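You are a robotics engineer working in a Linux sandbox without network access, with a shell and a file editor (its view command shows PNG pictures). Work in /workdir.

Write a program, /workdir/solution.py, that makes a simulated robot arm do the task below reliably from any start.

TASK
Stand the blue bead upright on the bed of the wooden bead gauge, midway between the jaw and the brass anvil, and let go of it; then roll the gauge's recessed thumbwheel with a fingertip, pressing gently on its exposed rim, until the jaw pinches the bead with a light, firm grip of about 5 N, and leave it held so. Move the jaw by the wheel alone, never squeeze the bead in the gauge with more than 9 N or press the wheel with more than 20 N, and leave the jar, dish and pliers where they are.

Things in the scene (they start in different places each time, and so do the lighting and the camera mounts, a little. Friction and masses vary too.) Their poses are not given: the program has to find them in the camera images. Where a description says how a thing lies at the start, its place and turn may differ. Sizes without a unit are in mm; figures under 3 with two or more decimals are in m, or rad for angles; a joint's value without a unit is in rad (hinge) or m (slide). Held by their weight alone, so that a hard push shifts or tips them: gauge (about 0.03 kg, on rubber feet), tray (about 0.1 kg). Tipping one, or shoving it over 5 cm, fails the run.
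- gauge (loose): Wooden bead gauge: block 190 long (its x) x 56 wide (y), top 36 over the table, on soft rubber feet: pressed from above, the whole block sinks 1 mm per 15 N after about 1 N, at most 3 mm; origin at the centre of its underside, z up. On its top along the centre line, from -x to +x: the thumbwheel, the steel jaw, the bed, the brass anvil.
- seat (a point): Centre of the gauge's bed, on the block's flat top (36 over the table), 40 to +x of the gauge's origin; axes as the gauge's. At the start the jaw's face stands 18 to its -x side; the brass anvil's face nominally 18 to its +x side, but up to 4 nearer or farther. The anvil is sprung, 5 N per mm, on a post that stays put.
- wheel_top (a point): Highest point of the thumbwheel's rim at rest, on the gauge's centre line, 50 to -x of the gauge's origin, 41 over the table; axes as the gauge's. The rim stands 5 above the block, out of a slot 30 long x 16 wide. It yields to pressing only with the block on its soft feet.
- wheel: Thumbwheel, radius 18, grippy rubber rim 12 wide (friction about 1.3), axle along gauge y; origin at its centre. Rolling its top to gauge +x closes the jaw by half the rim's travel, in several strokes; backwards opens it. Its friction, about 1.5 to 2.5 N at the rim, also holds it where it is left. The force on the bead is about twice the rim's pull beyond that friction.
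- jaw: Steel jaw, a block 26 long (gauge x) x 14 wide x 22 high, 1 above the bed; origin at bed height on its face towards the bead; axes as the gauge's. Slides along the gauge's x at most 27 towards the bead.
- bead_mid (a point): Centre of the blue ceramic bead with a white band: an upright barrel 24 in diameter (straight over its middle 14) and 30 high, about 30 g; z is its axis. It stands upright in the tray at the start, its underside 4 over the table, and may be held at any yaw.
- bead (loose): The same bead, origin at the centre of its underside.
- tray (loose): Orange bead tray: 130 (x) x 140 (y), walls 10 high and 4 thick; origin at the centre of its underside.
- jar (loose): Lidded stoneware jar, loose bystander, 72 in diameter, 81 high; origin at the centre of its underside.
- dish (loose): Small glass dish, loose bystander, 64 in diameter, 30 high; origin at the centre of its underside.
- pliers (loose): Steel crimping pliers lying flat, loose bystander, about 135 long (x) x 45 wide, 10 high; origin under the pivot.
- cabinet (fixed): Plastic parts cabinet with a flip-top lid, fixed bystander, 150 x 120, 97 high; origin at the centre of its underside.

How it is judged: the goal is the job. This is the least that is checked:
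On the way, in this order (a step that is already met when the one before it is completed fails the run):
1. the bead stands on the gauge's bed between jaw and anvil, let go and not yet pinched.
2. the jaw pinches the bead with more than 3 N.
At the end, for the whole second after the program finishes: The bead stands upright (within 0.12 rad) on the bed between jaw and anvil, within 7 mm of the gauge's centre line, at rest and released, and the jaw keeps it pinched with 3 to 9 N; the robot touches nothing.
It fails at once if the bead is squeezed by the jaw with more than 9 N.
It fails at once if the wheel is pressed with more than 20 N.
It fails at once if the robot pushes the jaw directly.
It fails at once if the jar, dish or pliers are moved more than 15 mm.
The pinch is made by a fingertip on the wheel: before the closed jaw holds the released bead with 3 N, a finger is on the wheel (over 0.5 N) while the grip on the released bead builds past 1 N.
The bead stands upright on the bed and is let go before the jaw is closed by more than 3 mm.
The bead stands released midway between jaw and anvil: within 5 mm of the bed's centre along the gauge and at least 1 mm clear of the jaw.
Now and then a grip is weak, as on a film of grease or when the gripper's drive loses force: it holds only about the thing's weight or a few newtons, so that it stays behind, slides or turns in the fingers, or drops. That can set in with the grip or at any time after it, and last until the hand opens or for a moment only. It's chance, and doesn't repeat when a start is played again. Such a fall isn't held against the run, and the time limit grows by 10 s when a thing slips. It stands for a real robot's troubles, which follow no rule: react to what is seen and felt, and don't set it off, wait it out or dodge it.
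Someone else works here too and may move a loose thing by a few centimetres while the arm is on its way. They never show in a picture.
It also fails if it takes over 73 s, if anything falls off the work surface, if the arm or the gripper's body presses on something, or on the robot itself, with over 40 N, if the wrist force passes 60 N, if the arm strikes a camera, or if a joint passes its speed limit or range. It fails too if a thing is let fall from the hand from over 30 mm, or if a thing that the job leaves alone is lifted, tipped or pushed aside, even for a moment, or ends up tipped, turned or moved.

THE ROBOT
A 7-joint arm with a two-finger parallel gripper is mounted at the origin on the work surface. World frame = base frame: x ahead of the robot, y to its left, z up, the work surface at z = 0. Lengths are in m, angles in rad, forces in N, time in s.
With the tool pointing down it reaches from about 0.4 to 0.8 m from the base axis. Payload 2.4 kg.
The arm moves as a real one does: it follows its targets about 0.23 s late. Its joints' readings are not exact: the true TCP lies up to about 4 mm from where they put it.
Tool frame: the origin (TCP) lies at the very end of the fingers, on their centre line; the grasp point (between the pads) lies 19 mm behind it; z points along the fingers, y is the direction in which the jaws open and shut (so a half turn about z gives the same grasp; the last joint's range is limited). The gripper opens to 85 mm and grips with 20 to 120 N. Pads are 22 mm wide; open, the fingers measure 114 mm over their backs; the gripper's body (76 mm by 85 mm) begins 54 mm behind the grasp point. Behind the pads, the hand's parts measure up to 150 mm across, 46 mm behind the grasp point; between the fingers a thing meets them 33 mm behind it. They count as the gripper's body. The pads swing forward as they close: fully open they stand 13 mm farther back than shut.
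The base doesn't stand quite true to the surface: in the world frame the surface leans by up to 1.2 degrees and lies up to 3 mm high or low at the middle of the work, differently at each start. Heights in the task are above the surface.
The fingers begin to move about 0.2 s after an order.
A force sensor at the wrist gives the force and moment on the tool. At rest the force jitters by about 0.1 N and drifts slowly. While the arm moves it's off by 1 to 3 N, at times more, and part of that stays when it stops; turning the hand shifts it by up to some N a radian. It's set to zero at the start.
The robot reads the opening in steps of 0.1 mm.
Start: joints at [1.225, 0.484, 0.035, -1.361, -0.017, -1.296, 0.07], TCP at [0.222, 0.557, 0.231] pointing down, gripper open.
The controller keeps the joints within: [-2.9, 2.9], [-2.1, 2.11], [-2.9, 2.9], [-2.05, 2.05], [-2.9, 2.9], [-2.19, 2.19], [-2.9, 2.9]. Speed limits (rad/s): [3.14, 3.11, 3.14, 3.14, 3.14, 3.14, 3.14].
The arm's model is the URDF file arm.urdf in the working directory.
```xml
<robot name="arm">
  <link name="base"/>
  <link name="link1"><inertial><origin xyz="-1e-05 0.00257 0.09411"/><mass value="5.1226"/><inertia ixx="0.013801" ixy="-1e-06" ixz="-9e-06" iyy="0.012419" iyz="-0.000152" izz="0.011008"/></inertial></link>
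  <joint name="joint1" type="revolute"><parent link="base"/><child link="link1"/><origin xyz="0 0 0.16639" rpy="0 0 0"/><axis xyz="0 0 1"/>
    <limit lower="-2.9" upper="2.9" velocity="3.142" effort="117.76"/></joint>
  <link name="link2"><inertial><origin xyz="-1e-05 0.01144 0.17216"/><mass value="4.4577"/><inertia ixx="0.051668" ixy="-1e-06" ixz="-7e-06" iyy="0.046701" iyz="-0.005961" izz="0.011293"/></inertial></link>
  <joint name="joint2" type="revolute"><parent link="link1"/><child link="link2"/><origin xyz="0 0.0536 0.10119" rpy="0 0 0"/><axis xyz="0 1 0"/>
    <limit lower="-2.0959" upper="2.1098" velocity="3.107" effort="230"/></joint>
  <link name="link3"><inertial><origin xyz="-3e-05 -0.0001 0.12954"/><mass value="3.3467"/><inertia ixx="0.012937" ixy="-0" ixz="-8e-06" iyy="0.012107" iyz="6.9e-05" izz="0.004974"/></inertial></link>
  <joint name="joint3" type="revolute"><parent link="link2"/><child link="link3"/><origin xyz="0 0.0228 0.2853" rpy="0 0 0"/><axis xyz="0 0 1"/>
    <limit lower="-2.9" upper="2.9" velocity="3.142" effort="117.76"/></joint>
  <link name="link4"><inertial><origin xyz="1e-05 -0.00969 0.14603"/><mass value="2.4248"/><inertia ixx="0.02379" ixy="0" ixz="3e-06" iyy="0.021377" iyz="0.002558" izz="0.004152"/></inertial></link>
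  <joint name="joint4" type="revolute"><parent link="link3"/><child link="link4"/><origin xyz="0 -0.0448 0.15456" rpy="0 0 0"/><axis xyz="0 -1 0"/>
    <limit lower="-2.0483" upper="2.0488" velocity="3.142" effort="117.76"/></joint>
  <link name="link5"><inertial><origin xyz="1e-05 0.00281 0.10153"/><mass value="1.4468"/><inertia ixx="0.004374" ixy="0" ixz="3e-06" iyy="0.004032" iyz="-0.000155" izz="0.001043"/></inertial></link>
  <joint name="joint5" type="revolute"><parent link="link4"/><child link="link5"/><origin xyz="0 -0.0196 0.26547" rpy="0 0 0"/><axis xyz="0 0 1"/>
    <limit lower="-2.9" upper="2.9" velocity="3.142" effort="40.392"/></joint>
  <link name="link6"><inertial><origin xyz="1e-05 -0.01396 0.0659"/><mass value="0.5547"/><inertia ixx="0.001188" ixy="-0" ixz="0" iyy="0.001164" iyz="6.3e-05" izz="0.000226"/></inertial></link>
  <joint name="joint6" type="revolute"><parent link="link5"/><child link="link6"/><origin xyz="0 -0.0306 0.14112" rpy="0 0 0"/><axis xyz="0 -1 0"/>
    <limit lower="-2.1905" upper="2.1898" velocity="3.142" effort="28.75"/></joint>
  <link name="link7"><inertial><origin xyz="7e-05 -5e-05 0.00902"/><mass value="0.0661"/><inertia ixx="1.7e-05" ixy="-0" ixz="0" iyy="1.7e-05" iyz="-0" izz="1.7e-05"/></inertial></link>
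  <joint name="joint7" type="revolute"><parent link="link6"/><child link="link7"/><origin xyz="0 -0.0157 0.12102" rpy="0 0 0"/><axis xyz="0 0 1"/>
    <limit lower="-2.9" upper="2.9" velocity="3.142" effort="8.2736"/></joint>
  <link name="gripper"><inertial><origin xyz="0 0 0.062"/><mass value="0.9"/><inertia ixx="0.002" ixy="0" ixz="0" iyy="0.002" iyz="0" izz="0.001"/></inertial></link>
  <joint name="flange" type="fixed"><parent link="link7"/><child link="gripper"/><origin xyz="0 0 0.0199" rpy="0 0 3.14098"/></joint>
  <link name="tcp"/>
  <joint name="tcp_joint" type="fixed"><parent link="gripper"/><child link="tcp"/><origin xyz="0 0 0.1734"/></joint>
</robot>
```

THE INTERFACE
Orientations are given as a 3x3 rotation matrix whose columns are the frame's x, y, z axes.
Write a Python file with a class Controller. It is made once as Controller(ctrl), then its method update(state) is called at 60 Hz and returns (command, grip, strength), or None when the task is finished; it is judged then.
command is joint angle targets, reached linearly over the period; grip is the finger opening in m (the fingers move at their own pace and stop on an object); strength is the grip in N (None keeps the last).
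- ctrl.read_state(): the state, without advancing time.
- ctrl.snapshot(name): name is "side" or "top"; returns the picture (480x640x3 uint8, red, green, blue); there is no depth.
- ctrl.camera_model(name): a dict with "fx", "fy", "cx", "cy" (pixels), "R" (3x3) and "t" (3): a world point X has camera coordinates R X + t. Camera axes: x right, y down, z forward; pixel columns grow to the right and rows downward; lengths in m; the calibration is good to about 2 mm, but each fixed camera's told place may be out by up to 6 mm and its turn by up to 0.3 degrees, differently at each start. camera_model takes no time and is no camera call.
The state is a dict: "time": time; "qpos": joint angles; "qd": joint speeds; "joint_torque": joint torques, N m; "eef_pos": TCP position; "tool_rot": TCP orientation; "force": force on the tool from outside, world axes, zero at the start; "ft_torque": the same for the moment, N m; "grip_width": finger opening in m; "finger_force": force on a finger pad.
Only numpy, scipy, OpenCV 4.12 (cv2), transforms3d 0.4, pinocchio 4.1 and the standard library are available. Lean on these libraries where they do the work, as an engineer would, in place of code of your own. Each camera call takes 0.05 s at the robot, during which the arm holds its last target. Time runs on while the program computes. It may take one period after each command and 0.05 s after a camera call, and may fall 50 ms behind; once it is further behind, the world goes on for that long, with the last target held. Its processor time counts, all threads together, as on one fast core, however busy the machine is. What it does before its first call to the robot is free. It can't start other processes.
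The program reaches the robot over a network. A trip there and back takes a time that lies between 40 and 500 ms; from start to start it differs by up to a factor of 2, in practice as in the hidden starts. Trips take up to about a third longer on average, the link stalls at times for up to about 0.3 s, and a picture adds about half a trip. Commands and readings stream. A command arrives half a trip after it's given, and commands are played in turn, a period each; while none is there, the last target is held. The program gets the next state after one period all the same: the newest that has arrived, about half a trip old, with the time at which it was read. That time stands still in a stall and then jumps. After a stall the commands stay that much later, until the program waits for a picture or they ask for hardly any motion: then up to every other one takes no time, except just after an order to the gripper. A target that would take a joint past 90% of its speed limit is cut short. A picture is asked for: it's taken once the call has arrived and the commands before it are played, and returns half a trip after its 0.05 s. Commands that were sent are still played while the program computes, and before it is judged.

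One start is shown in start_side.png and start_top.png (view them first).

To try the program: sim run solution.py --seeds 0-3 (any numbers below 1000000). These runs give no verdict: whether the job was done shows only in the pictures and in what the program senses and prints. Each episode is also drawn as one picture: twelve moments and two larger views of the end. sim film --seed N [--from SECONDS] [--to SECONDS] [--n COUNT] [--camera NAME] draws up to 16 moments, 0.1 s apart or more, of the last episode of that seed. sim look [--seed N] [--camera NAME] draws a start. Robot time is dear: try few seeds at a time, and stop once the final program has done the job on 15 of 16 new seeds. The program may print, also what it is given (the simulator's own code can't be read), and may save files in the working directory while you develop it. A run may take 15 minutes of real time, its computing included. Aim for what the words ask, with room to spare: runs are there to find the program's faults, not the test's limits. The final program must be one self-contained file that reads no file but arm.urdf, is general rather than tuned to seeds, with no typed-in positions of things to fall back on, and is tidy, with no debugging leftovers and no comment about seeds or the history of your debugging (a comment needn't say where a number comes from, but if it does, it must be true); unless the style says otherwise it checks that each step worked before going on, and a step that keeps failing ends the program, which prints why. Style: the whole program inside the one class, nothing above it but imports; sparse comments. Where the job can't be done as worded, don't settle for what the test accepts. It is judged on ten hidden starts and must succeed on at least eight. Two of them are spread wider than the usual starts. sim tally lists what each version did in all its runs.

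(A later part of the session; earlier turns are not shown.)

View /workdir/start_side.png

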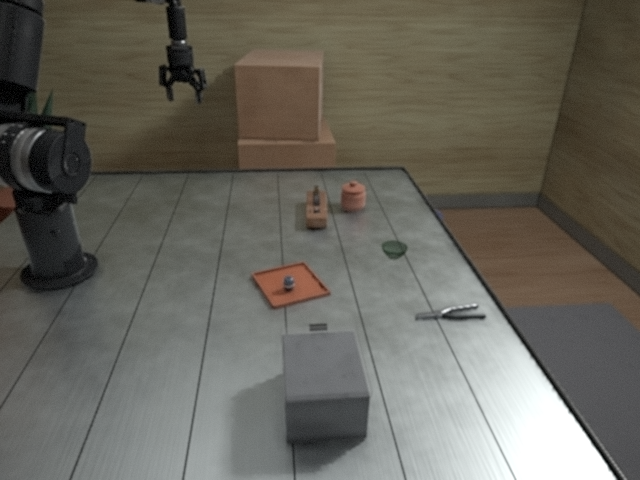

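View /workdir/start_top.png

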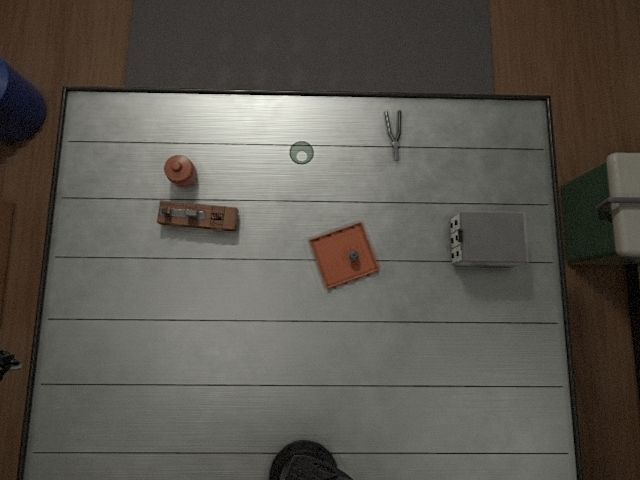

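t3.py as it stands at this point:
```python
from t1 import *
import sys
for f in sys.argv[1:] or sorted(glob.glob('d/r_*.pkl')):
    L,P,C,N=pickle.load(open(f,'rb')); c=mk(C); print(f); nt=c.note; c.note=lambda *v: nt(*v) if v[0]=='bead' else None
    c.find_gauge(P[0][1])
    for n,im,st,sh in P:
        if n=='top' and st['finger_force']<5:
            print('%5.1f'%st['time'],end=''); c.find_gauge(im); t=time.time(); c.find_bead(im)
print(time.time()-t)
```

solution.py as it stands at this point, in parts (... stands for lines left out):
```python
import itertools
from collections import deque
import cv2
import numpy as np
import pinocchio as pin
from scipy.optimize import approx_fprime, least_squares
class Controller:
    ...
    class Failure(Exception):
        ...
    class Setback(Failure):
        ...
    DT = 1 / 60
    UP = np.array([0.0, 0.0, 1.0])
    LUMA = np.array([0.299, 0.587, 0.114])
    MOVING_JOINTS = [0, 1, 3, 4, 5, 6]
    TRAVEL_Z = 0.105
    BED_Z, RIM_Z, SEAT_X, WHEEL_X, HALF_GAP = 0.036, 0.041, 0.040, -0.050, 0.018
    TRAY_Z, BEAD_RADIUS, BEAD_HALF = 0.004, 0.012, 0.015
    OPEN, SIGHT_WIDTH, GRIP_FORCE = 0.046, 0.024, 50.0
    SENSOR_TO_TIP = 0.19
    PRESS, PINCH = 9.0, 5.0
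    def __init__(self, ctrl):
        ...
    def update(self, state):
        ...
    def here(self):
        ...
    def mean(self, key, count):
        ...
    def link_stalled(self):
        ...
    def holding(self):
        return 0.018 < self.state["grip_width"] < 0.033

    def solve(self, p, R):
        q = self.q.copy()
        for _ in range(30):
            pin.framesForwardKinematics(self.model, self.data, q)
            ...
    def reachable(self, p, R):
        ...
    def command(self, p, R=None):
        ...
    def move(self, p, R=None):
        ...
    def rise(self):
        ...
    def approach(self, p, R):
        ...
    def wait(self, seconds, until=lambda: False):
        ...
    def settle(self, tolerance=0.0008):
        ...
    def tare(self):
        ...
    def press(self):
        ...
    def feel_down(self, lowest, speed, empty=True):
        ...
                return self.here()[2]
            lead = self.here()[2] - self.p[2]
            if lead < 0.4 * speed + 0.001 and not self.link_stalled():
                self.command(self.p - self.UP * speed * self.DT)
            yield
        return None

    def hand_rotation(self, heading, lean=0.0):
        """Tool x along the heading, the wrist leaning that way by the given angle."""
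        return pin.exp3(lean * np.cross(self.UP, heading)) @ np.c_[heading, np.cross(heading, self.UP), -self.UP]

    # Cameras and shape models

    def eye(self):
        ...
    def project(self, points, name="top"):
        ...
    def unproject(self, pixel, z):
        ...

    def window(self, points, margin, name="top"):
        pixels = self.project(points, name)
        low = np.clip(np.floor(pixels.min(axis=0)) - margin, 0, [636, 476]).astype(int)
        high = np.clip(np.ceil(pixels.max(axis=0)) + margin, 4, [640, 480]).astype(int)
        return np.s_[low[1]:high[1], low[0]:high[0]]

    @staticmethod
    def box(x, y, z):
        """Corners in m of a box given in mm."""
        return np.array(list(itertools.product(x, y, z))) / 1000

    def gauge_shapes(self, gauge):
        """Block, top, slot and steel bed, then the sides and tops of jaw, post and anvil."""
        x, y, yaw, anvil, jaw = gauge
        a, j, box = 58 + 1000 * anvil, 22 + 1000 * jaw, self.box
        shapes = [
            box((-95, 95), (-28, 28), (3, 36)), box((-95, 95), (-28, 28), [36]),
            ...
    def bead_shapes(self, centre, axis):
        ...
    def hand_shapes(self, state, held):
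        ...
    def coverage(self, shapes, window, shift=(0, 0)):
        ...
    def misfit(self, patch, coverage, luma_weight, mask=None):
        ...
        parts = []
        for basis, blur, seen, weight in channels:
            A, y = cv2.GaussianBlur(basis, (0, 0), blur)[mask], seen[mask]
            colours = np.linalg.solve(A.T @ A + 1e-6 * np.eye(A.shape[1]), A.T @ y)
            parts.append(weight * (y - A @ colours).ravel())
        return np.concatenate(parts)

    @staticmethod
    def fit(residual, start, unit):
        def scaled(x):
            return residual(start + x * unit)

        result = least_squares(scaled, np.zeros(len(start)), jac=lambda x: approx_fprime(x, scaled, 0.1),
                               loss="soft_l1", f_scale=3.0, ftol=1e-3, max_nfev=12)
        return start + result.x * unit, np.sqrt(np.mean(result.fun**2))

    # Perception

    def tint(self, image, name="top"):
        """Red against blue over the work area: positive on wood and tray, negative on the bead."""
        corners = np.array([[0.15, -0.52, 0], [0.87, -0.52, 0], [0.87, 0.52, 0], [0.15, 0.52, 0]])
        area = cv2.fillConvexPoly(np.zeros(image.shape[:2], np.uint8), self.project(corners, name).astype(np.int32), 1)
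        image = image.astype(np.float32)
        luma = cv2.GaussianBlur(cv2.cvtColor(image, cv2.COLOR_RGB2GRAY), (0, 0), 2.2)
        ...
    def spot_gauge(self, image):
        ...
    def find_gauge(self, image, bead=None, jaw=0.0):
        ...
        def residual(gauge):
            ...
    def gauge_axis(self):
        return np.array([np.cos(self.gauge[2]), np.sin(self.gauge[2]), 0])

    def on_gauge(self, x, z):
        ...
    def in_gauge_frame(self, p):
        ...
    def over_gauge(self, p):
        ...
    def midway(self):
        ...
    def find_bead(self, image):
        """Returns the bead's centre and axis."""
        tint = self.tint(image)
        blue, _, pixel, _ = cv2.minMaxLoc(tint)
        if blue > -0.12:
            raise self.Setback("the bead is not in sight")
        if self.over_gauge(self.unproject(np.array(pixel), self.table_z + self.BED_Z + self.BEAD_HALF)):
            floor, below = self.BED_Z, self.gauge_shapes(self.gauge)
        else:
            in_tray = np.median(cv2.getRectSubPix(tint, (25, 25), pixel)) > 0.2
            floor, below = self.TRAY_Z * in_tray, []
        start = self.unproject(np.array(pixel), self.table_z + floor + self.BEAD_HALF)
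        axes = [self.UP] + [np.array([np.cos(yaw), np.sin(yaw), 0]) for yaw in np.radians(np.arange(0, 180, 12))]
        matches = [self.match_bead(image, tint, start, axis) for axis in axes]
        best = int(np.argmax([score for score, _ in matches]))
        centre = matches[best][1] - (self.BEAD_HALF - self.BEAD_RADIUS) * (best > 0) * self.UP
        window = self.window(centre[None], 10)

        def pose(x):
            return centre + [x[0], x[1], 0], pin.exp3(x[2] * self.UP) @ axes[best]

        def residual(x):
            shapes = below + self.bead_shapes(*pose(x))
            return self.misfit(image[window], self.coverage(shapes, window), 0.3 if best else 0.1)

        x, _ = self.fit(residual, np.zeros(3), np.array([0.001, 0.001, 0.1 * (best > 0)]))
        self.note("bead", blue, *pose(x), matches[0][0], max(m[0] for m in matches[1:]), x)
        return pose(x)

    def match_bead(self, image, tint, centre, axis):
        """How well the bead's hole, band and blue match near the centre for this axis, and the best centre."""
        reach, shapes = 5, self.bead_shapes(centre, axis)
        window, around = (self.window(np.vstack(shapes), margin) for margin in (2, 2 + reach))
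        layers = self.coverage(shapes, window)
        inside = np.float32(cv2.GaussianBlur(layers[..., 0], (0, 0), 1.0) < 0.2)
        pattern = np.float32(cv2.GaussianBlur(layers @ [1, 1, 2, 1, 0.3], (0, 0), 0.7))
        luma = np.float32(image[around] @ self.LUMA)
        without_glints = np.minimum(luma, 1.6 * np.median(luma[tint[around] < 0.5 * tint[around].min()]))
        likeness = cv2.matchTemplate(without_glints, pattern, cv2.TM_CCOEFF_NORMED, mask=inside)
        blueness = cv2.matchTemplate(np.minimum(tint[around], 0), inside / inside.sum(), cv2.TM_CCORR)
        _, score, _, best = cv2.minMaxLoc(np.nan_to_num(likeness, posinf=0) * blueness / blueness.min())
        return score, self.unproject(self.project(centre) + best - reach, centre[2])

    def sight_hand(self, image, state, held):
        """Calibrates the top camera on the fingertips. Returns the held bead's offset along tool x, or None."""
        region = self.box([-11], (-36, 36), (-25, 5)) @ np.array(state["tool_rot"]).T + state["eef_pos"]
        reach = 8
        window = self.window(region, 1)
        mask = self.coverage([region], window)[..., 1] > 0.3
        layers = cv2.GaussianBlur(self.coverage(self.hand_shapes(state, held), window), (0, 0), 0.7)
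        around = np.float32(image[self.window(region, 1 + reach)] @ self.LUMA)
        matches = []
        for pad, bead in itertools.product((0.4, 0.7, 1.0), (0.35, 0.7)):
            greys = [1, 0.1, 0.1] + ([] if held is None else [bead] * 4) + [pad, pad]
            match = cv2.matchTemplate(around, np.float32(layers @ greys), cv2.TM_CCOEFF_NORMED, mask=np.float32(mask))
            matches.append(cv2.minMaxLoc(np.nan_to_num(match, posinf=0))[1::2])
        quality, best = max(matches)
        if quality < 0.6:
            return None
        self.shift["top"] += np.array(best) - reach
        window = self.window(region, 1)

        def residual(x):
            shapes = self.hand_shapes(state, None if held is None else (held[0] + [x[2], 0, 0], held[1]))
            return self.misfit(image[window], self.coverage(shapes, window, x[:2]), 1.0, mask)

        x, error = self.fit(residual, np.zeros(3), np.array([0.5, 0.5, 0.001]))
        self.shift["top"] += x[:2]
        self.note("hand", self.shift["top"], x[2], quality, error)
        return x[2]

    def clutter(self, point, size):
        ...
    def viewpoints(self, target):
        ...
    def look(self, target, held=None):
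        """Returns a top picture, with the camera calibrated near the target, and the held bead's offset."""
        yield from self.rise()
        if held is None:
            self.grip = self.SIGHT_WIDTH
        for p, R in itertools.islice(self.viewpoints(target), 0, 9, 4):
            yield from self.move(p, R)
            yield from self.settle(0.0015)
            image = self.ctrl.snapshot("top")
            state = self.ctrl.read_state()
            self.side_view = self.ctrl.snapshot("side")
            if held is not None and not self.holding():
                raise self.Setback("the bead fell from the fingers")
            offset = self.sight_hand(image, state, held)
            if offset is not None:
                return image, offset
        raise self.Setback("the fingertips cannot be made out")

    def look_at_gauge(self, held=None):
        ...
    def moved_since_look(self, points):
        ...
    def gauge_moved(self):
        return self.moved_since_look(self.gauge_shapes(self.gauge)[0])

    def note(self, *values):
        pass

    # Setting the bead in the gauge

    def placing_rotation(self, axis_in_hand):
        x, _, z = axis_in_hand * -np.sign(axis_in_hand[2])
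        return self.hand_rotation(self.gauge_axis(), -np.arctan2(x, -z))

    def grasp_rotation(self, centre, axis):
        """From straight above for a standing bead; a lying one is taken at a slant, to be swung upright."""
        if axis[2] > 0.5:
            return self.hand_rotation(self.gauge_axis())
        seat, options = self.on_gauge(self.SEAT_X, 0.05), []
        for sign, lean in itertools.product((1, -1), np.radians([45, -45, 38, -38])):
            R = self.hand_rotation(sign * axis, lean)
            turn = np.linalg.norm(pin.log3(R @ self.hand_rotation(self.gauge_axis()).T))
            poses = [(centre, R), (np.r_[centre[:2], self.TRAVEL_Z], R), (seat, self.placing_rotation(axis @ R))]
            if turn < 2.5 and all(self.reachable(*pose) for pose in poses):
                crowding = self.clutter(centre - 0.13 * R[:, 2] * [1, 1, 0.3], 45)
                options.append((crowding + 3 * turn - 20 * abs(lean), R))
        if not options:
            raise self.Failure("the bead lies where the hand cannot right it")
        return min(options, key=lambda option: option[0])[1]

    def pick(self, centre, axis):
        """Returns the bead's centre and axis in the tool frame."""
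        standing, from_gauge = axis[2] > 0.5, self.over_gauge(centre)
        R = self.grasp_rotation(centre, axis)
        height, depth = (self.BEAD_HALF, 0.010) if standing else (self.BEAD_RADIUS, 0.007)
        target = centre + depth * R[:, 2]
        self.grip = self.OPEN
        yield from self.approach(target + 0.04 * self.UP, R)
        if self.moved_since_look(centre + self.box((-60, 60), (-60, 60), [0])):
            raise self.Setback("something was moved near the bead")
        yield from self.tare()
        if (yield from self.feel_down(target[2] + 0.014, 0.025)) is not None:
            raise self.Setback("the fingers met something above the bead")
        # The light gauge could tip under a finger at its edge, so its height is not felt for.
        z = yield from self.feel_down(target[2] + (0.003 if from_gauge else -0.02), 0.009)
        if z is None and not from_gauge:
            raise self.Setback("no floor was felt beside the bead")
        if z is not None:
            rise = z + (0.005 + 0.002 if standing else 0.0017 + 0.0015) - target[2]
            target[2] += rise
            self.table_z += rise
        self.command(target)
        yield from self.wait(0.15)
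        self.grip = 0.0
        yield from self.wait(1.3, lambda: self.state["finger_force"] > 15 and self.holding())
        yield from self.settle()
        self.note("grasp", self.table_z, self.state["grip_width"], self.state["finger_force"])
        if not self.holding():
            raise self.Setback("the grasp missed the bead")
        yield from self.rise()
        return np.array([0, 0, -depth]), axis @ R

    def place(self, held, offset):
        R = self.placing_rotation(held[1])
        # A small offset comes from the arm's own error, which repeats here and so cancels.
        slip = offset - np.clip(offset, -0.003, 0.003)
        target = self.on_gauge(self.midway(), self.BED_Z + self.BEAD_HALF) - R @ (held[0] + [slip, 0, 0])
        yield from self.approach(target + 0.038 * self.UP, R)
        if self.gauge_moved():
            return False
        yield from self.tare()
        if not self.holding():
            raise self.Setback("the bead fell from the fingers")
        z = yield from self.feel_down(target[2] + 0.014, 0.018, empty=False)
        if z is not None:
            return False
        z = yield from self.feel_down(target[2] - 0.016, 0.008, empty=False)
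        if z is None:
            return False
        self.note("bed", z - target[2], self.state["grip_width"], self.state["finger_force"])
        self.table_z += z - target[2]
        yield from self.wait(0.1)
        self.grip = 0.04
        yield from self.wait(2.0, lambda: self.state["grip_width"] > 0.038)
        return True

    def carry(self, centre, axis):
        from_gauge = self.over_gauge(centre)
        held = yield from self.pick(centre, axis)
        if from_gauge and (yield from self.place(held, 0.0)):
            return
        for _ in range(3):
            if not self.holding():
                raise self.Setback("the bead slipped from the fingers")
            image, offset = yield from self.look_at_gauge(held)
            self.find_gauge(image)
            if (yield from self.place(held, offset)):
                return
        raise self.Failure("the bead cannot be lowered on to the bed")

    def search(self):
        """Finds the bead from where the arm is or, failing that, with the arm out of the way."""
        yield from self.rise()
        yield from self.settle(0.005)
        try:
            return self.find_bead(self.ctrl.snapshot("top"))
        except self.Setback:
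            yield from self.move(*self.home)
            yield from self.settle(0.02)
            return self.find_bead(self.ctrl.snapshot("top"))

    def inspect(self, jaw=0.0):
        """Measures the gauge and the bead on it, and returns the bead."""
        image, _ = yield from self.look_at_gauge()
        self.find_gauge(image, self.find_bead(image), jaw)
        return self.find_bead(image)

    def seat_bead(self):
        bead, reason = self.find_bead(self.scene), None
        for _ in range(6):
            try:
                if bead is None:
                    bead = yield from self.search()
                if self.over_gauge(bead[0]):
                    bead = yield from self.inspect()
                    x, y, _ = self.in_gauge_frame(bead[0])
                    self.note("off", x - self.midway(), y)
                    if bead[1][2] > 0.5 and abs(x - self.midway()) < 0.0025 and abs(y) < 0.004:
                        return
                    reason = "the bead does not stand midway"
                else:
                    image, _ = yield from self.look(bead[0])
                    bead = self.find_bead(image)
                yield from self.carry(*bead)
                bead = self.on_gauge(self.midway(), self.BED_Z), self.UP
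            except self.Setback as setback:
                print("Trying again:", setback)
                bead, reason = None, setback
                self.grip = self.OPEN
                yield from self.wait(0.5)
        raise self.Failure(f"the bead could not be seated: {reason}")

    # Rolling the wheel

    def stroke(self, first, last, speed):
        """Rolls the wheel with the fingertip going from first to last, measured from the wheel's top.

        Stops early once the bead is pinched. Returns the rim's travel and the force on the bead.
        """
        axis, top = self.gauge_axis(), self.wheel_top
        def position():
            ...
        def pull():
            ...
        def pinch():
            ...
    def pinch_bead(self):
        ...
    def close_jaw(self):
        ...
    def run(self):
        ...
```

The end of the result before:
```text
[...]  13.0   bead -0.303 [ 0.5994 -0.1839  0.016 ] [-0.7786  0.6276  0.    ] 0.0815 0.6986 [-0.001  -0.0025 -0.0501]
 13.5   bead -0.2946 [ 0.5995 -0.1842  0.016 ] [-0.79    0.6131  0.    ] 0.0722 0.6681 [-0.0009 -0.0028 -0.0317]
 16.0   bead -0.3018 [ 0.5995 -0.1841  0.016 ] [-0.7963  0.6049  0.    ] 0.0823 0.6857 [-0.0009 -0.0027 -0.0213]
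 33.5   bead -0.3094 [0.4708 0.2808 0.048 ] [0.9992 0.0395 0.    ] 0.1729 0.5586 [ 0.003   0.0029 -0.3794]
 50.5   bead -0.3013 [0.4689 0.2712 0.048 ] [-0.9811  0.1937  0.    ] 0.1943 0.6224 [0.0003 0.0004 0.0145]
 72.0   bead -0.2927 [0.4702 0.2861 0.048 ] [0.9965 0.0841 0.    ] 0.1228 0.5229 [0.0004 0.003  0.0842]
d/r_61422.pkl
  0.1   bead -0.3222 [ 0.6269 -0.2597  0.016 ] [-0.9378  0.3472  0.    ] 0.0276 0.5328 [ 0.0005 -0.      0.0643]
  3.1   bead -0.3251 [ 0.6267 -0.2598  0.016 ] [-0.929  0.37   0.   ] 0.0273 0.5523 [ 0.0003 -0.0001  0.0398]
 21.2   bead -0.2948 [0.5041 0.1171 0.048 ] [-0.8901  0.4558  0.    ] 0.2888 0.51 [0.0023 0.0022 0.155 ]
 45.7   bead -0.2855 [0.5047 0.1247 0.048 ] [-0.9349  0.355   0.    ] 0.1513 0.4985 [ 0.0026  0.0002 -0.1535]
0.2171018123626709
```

```bash
cd /workdir; python3 - <<'E'
s=open('solution.py').read()
a=s.index('        start = self.unproject(np.array(pixel), self.table_z + floor'); b=s.index('    def sight_hand')
s=s[:a]+'''        start = self.unproject(np.array(pixel), self.table_z + floor + self.BEAD_HALF)
        window = self.window(start[None], 11)

        def hue_residual(xy):
            outline = np.vstack(self.bead_shapes(np.r_[xy, start[2]], self.UP))
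            return self.misfit(image[window], self.coverage(below + [outline], window), 0.0)

        centre = np.r_[self.fit(hue_residual, start[:2], 0.001)[0], start[2]]
        axes = [self.UP] + [np.array([np.cos(yaw), np.sin(yaw), 0]) for yaw in np.radians(np.arange(0, 180, 12))]
        matches = [self.match_bead(image, centre, axis) for axis in axes]
        best = int(np.argmax([score for score, _ in matches]))
        if best == 0:
            self.note("bead", blue, centre, matches[0][0], max(m[0] for m in matches[1:]))
            return centre, self.UP
        centre = matches[best][1] - (self.BEAD_HALF - self.BEAD_RADIUS) * self.UP

        def lying(x):
            return centre + [x[0], x[1], 0], pin.exp3(x[2] * self.UP) @ axes[best]

        def residual(x):
            return self.misfit(image[window], self.coverage(below + self.bead_shapes(*lying(x)), window), 0.3)

        x, _ = self.fit(residual, np.zeros(3), np.array([0.001, 0.001, 0.1]))
        self.note("bead", "LYING", blue, *lying(x), matches[0][0], max(m[0] for m in matches[1:]), x)
        return lying(x)

    def match_bead(self, image, centre, axis):
        """How well the bead's dark hole or white band match near the centre for this axis, and the best centre."""
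        reach, middle = 2, centre + 0.012 * self.UP
        window, around = (self.window(middle[None], margin) for margin in (5, 5 + reach))
        layers = self.coverage(self.bead_shapes(centre, axis), window)
        core = self.coverage([np.vstack(self.bead_shapes(np.zeros(3), self.UP))[:, :3] * [0.68, 0.68, 0] + middle], window)[..., 1] > 0.5
        pattern = np.float32(cv2.GaussianBlur(layers @ [1, 1, 2, 1, 0.3], (0, 0), 0.7))
        luma = np.float32(image[around] @ self.LUMA)
        without_glints = np.minimum(luma, 1.7 * np.median((image[window] @ self.LUMA)[core]))
        likeness = cv2.matchTemplate(np.float32(without_glints), pattern, cv2.TM_CCOEFF_NORMED, mask=np.float32(core))
        _, score, _, best = cv2.minMaxLoc(np.nan_to_num(likeness, posinf=0))
        return score, self.unproject(self.project(centre) + best - reach, centre[2])

'''+s[b:]
open('solution.py','w').write(s)
E
sed -i '1a import numpy as _n; _n.set_printoptions(suppress=True)' t1.py; OMP_NUM_THREADS=1 python3 t3.py
```

```text
d/r_11968.pkl
  0.1   bead -0.345 [ 0.5374 -0.1952  0.019 ] 0.6452 0.5835
  3.0   bead -0.3491 [ 0.5373 -0.1952  0.019 ] 0.6581 0.6068
 20.4   bead LYING -0.2457 [0.58   0.2223 0.048 ] [0.8114 0.5845 0.    ] 0.5727 0.5872 [ 0.0001  0.0005 -0.004 ]
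 49.2   bead -0.2559 [0.579  0.2321 0.051 ] 0.6633 0.6123
d/r_1925.pkl
  0.1   bead LYING -0.3119 [0.4765 0.0997 0.016 ] [0.9577 0.2879 0.    ] 0.6346 0.714 [-0.0008  0.0012 -0.1269]
  2.7   bead -0.3207 [0.4822 0.101  0.019 ] 0.6709 0.5852
 20.0   bead -0.2805 [ 0.5018 -0.085   0.051 ] 0.6859 0.5813
 40.2   bead -0.3006 [ 0.5008 -0.0782  0.051 ] 0.7129 0.5751
d/r_25657.pkl
  0.1   bead -0.3328 [0.5866 0.2715 0.019 ] 0.6187 0.5925
  2.7   bead -0.3283 [0.5869 0.2716 0.019 ] 0.6873 0.5935
 17.7   bead -0.2968 [ 0.5476 -0.018   0.051 ] 0.6574 0.491
 48.8   bead -0.2922 [ 0.55   -0.0101  0.051 ] 0.5346 0.5002
d/r_29100.pkl
  0.1   bead -0.3396 [0.5718 0.1007 0.019 ] 0.6145 0.542
  2.7   bead -0.3356 [0.5719 0.1006 0.019 ] 0.6572 0.5772
 18.0   bead -0.3255 [ 0.5832 -0.1885  0.051 ] 0.8301 0.636
d/r_41382.pkl
  0.1   bead -0.2193 [0.5388 0.1385 0.019 ] 0.5964 0.5451
  2.7   bead -0.2272 [0.5388 0.1386 0.019 ] 0.6054 0.5365
 11.1   bead LYING -0.1639 [ 0.5619 -0.0287  0.012 ] [-0.5071  0.8619  0.    ] 0.3671 0.6117 [-0.0012  0.001  -0.2013]
 11.5   bead LYING -0.1652 [ 0.5625 -0.0283  0.012 ] [-0.4344  0.9007  0.    ] 0.369 0.6444 [-0.0004  0.0014 -0.2836]
 12.6   bead LYING -0.1683 [ 0.5611 -0.0297  0.012 ] [-0.6496  0.7602  0.    ] 0.1846 0.6214 [-0.0018 -0.0011 -0.0259]
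 29.8   bead LYING -0.211 [ 0.5483 -0.1235  0.048 ] [-0.2665  0.9638  0.    ] 0.2639 0.811 [-0.0006  0.0002 -0.0444]
 46.4   bead LYING -0.2302 [ 0.5475 -0.1249  0.048 ] [0.1331 0.9911 0.    ] 0.298 0.8246 [-0.0021  0.0009 -0.0288]
d/r_48259.pkl
  0.1   bead -0.3224 [ 0.6108 -0.2444  0.019 ] 0.6323 0.5275
  3.2   bead -0.33 [ 0.6107 -0.2445  0.019 ] 0.6829 0.5327
 24.0   bead -0.2835 [0.4433 0.2705 0.051 ] 0.7841 0.5854
 46.8   bead -0.2616 [0.4439 0.2781 0.051 ] 0.8 0.6515
d/r_55571.pkl
  0.2   bead -0.3514 [0.4765 0.2718 0.019 ] 0.7538 0.6125
  2.5   bead -0.3513 [0.4763 0.2718 0.019 ] 0.7884 0.6116
 20.8   bead -0.3052 [ 0.6402 -0.1112  0.051 ] 0.7474 0.66
 21.3   bead -0.2999 [ 0.6402 -0.1114  0.051 ] 0.7178 0.5938
 22.3   bead -0.3064 [ 0.6404 -0.1113  0.051 ] 0.7057 0.614
 50.9   bead LYING -0.3317 [ 0.6492 -0.1046  0.048 ] [-0.9018  0.4321  0.    ] 0.6999 0.78 [ 0.0005  0.0015 -0.028 ]
d/r_57161.pkl
  0.1   bead LYING -0.3482 [ 0.5569 -0.2133  0.016 ] [-0.9994 -0.0333  0.    ] 0.6456 0.6499 [-0.0002 -0.0031  0.4522]
  3.0   bead -0.3532 [ 0.5622 -0.2123  0.019 ] 0.6338 0.6303
 13.0   bead LYING -0.303 [ 0.5992 -0.184   0.016 ] [0.6462 0.7632 0.    ] 0.1923 0.7304 [-0.0048  0.0015  0.0305]
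 13.5   bead LYING -0.2946 [ 0.602  -0.1812  0.016 ] [0.756  0.6546 0.    ] 0.3071 0.7503 [-0.0017  0.0024  0.0853]
 16.0   bead LYING -0.3018 [ 0.6019 -0.1825  0.016 ] [0.8003 0.5995 0.    ] 0.2956 0.7283 [-0.0022  0.0035  0.0146]
 33.5   bead -0.3094 [0.463 0.279 0.051] 0.6135 0.5934
 50.5   bead -0.3013 [0.461  0.2717 0.051 ] 0.718 0.5612
 72.0   bead -0.2927 [0.4627 0.2834 0.051 ] 0.6652 0.6374
d/r_61422.pkl
  0.1   bead -0.3222 [ 0.6212 -0.2574  0.019 ] 0.6249 0.5433
  3.1   bead -0.3251 [ 0.6213 -0.2575  0.019 ] 0.6501 0.5933
 21.2   bead -0.2948 [0.4963 0.1201 0.051 ] 0.8222 0.6216
 45.7   bead LYING -0.2855 [0.4927 0.1314 0.048 ] [-0.9095  0.4156  0.    ] 0.7075 0.7257 [-0.     -0.0001 -0.0098]
0.13597464561462402
```

```bash
cd /workdir; python3 - <<'E'
s=open('solution.py').read()
def rep(a,b):
    global s
    assert a in s,a
    s=s.replace(a,b)
a=s.index('        axes = [self.UP] + [np.array'); b=s.index('    def sight_hand')
s=s[:a]+'''        band, yaw = max((self.match_bead(image, centre, self.heading(yaw)), yaw) for yaw in np.arange(15) * np.pi / 15)
        lying = band > self.match_bead(image, centre, self.UP) + 0.17
        z = centre[2] - lying * (self.BEAD_HALF - self.BEAD_RADIUS)

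        def pose(x):
            return np.r_[x[:2], z], self.heading(x[2]) if lying else self.UP

        def residual(x):
            shapes = below + self.bead_shapes(*pose(x))
            return self.misfit(image[window], self.coverage(shapes, window), 0.25 if lying else 0.1)

        # A glint along a lying bead can look like its band, so the crosswise direction is tried too.
        starts = [np.r_[centre[:2], yaw + turn] for turn in (0, np.pi / 2)[:1 + lying]]
        fits = [self.fit(residual, x, np.array([0.001, 0.001, 0.1])) for x in starts]
        x, _ = min(fits, key=lambda fit: fit[1])
        self.note("bead", blue, *pose(x), band - self.match_bead(image, centre, self.UP), [f[1] for f in fits])
        return pose(x)

    def match_bead(self, image, centre, axis):
        """How well the middle of the bead shows the dark hole or white band expected for this axis."""
        window, around = (self.window((centre + 0.012 * self.UP)[None], margin) for margin in (5, 7))
        layers = self.coverage(self.bead_shapes(centre, axis), window)
        pattern = cv2.GaussianBlur(layers @ [1, 1, 2, 1, 0.3], (0, 0), 0.7)
        disc = [centre + 0.012 * self.UP + 0.008 * self.heading(angle) for angle in np.arange(12) * np.pi / 6]
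        middle = self.coverage([np.array(disc)], window)[..., 1] > 0.5
        without_glints = np.minimum(image[around] @ self.LUMA, 1.7 * np.median(image[window][middle] @ self.LUMA))
        return self.correlate(without_glints, pattern, middle)[0]

'''+s[b:]
rep('''    # Perception
''','''    @staticmethod
    def correlate(picture, template, mask):
        """The best normalised correlation and where it is."""
        scores = cv2.matchTemplate(np.float32(picture), np.float32(template), cv2.TM_CCOEFF_NORMED, mask=np.float32(mask))
        return cv2.minMaxLoc(np.nan_to_num(scores, posinf=0))[1::2]

    # Perception
''')
rep('''            match = cv2.matchTemplate(around, np.float32(layers @ greys), cv2.TM_CCOEFF_NORMED, mask=np.float32(mask))
            matches.append(cv2.minMaxLoc(np.nan_to_num(match, posinf=0))[1::2])
''','''            matches.append(self.correlate(around, layers @ greys, mask))
''')
rep('around = np.float32(image[self.window(region, 1 + reach)] @ self.LUMA)','around = image[self.window(region, 1 + reach)] @ self.LUMA')
rep('''    def hand_rotation(''','''    @staticmethod
    def heading(yaw):
        return np.array([np.cos(yaw), np.sin(yaw), 0])

    def hand_rotation(''')
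rep('return np.array([np.cos(self.gauge[2]), np.sin(self.gauge[2]), 0])','return self.heading(self.gauge[2])')

a=s.index('    def placing_rotation'); b=s.index('    def search')
s=s[:a]+'''    def placing_rotation(self, axis_in_hand):
        x, _, z = axis_in_hand * -np.sign(axis_in_hand[2])
        return self.hand_rotation(self.gauge_axis(), -np.arctan2(x, -z))

    def grasp_rotation(self, centre, axis):
        """From straight above for a standing bead; a lying one is taken at a slant, to be swung upright."""
        if axis[2] > 0.5:
            return self.hand_rotation(self.gauge_axis())
        if self.over_gauge(centre) and abs(axis @ self.gauge_axis()) < 0.8:
            raise self.Failure("the bead lies across the gauge, where the fingers would push the jaw")
        seat, options = self.on_gauge(self.SEAT_X, 0.05), []
        for sign, lean in itertools.product((1, -1), np.radians([45, -45, 38, -38])):
            R = self.hand_rotation(sign * axis, lean)
            turn = np.linalg.norm(pin.log3(R @ self.hand_rotation(self.gauge_axis()).T))
            poses = [(centre, R), (np.r_[centre[:2], self.TRAVEL_Z], R), (seat, self.placing_rotation(axis @ R))]
            if turn < 2.5 and all(self.reachable(*pose) for pose in poses):
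                crowding = self.clutter(centre - 0.13 * R[:, 2] * [1, 1, 0.3], 45)
                options.append((crowding + 3 * turn - 20 * abs(lean), R))
        if not options:
            raise self.Failure("the bead lies where the hand cannot right it")
        return min(options, key=lambda option: option[0])[1]

    def pick(self, centre, axis):
        """Closes the fingers on the bead. Returns its centre and axis in the tool frame."""
        standing, from_gauge = axis[2] > 0.5, self.over_gauge(centre)
        R = self.grasp_rotation(centre, axis)
        depth, clearance = (0.010, 0.007) if standing else (0.007, 0.003)
        target = centre + depth * R[:, 2]
        self.grip = self.OPEN
        yield from self.approach(target + 0.04 * self.UP, R)
        if self.moved_since_look(centre + self.box((-60, 60), (-60, 60), [0])):
            raise self.Setback("something was moved near the bead")
        yield from self.tare()
        if (yield from self.feel_down(target[2] + 0.014, 0.025)) is not None:
            raise self.Setback("the fingers met something above the bead")
        # The light gauge could tip under a finger at its edge, so its height is not felt for.
        z = yield from self.feel_down(target[2] + (0.003 if from_gauge else -0.02), 0.009)
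        if z is not None:
            self.table_z += z + clearance - target[2]
            target[2] = z + clearance
        elif not from_gauge:
            raise self.Setback("no floor was felt beside the bead")
        self.command(target)
        yield from self.wait(0.15)
        self.grip = 0.0
        yield from self.wait(1.3, lambda: self.state["finger_force"] > 15 and self.holding())
        yield from self.settle()
        self.note("grasp", self.table_z, self.state["grip_width"], self.state["finger_force"])
        if not self.holding():
            raise self.Setback("the grasp missed the bead")
        return np.array([0, 0, -depth]), axis @ R

    def set_down(self, expected_z):
        """Lowers the bead until it bears on the bed, and only then lets go."""
        z = yield from self.feel_down(expected_z - 0.016, 0.008, empty=False)
        if z is None:
            raise self.Failure("no bed was felt under the bead")
        self.note("bed", z - expected_z, self.state["grip_width"], self.state["finger_force"])
        self.table_z += z - expected_z
        yield from self.wait(0.1)
        self.grip = 0.04
        yield from self.wait(2.0, lambda: self.state["grip_width"] > 0.038)

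    def carry(self, centre, axis):
        held = yield from self.pick(centre, axis)
        yield from self.rise()
        # A small offset of a standing bead comes from the arm's own error, which repeats at the gauge and cancels.
        harmless = 0.003 if axis[2] > 0.5 else 0.0
        for _ in range(3):
            image, offset = yield from self.look_at_gauge(held)
            self.find_gauge(image)
            R = self.placing_rotation(held[1])
            in_hand = held[0] + [offset - np.clip(offset, -harmless, harmless), 0, 0]
            target = self.on_gauge(self.midway(), self.BED_Z + self.BEAD_HALF) - R @ in_hand
            yield from self.approach(target + 0.038 * self.UP, R)
            if self.gauge_moved():
                continue
            yield from self.tare()
            self.check_grip()
            if (yield from self.feel_down(target[2] + 0.014, 0.018, empty=False)) is None:
                return (yield from self.set_down(target[2]))
            harmless = 0.0
        raise self.Failure("the bead cannot be lowered between jaw and anvil")

    def recentre(self, centre):
        yield from self.pick(centre, self.UP)
        z = self.p[2]
        yield from self.move(self.p + 0.005 * self.UP)
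        yield from self.move(np.r_[self.on_gauge(self.midway(), 0)[:2], self.p[2]])
        yield from self.tare()
        yield from self.set_down(z)

'''+s[b:]
rep('''        return 0.018 < self.state["grip_width"] < 0.033
''','''        return 0.018 < self.state["grip_width"] < 0.033

    def check_grip(self):
        if not self.holding():
            raise self.Setback("the bead slipped from the fingers")
''')
rep('''        for p, R in itertools.islice(self.viewpoints(target), 0, 9, 4):
            yield from self.move(p, R)
            yield from self.settle(0.0015)
''','''        for p, R in itertools.islice(self.viewpoints(target), 0, 9, 4):
            for _ in itertools.chain(self.move(p, R), self.settle(0.0015)):
                yield
                if held is not None:
                    self.check_grip()
''')
rep('''            if held is not None and not self.holding():
                raise self.Setback("the bead fell from the fingers")
            offset''','''            offset''')
a=s.index('    def seat_bead'); b=s.index('    # Rolling the wheel')
s=s[:a]+'''    def seat_bead(self):
        centre, reason = self.find_bead(self.scene)[0], None
        for _ in range(6):
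            try:
                if centre is None:
                    centre, _ = yield from self.search()
                if self.over_gauge(centre):
                    centre, axis = yield from self.inspect()
                else:
                    image, _ = yield from self.look(centre)
                    centre, axis = self.find_bead(image)
                x, y, _ = self.in_gauge_frame(centre)
                self.note("off", x - self.midway(), y)
                if axis[2] < 0.5 or abs(x - self.midway()) > 0.012 or abs(y) > 0.015:
                    yield from self.carry(centre, axis)
                elif abs(x - self.midway()) > 0.0025 or abs(x - self.SEAT_X) > 0.004 or abs(y) > 0.004:
                    yield from self.recentre(centre)
                else:
                    return
                centre, reason = self.on_gauge(self.midway(), self.BED_Z), "it does not stand midway"
            except self.Setback as setback:
                print("Trying again:", setback)
                centre, reason = None, setback
                self.grip = self.OPEN
                yield from self.wait(0.6)
        raise self.Failure(f"the bead could not be seated: {reason}")

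'''+s[b:]
open('solution.py','w').write(s)
E
OMP_NUM_THREADS=1 python3 t3.py d/r_41382.pkl d/r_57161.pkl d/r_1925.pkl d/r_11968.pkl d/r_55571.pkl
```

```text
d/r_41382.pkl
  0.1   bead -0.2193 [0.5382 0.1381 0.019 ] [0. 0. 1.] -0.0348 [0.9299]
  2.7   bead -0.2272 [0.5382 0.1381 0.019 ] [0. 0. 1.] -0.0843 [0.9791]
 11.1   bead -0.1639 [ 0.56   -0.0343  0.012 ] [-0.9999  0.0139  0.    ] 0.2896 [4.2083 4.0521]
 11.5   bead -0.1652 [ 0.5627 -0.0316  0.012 ] [-0.8267 -0.5626  0.    ] 0.2653 [4.2631 4.108 ]
 12.6   bead -0.1683 [ 0.5614 -0.0318  0.012 ] [-0.8212 -0.5707  0.    ] 0.4368 [2.6853 2.6077]
 29.8   bead -0.211 [ 0.5492 -0.1269  0.048 ] [0.0408 0.9992 0.    ] 0.5438 [2.0098 2.1251]
 46.4   bead -0.2302 [ 0.5473 -0.1249  0.048 ] [0.1085 0.9941 0.    ] 0.5713 [2.004  2.0519]
d/r_57161.pkl
  0.1   bead -0.3482 [ 0.5608 -0.2116  0.019 ] [0. 0. 1.] 0.0483 [1.1068]
  3.0   bead -0.3532 [ 0.5608 -0.2116  0.019 ] [0. 0. 1.] 0.0313 [1.1666]
 13.0   bead -0.303 [ 0.5988 -0.1835  0.016 ] [-0.7405  0.6721  0.    ] 0.5382 [4.1476 3.5455]
 13.5   bead -0.2946 [ 0.5988 -0.1839  0.016 ] [-0.7278  0.6858  0.    ] 0.4432 [4.2408 3.7139]
 16.0   bead -0.3018 [ 0.5987 -0.1837  0.016 ] [-0.7298  0.6837  0.    ] 0.4327 [4.6266 3.9969]
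 33.5   bead -0.3094 [0.4619 0.2763 0.051 ] [0. 0. 1.] -0.0334 [1.4694]
 50.5   bead -0.3013 [0.4608 0.2706 0.051 ] [0. 0. 1.] -0.1518 [1.5346]
 72.0   bead -0.2927 [0.4614 0.2805 0.051 ] [0. 0. 1.] -0.0278 [1.5582]
d/r_1925.pkl
  0.1   bead -0.3119 [0.4811 0.0998 0.019 ] [0. 0. 1.] 0.0571 [0.8644]
  2.7   bead -0.3207 [0.481  0.0997 0.019 ] [0. 0. 1.] -0.0972 [0.9722]
 20.0   bead -0.2805 [ 0.5013 -0.0846  0.051 ] [0. 0. 1.] -0.0515 [1.5113]
 40.2   bead -0.3006 [ 0.5    -0.0783  0.051 ] [0. 0. 1.] -0.1071 [1.5691]
d/r_11968.pkl
  0.1   bead -0.345 [ 0.5363 -0.194   0.019 ] [0. 0. 1.] 0.0173 [1.4542]
  3.0   bead -0.3491 [ 0.5362 -0.1941  0.019 ] [0. 0. 1.] 0.0408 [1.5105]
 20.4   bead -0.2457 [0.5825 0.2237 0.051 ] [0. 0. 1.] 0.0043 [1.2753]
 49.2   bead -0.2559 [0.5785 0.2313 0.051 ] [0. 0. 1.] -0.1104 [1.09]
d/r_55571.pkl
  0.2   bead -0.3514 [0.4758 0.2704 0.019 ] [0. 0. 1.] -0.1285 [0.9167]
  2.5   bead -0.3513 [0.4757 0.2705 0.019 ] [0. 0. 1.] -0.1847 [0.9128]
 20.8   bead -0.3052 [ 0.6401 -0.1111  0.051 ] [0. 0. 1.] -0.129 [1.7649]
 21.3   bead -0.2999 [ 0.6402 -0.1112  0.051 ] [0. 0. 1.] -0.0874 [1.7119]
 22.3   bead -0.3064 [ 0.6395 -0.1109  0.051 ] [0. 0. 1.] -0.0777 [1.7144]
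 50.9   bead -0.3317 [ 0.6423 -0.1021  0.051 ] [0. 0. 1.] 0.0199 [1.8496]
0.20571613311767578
```

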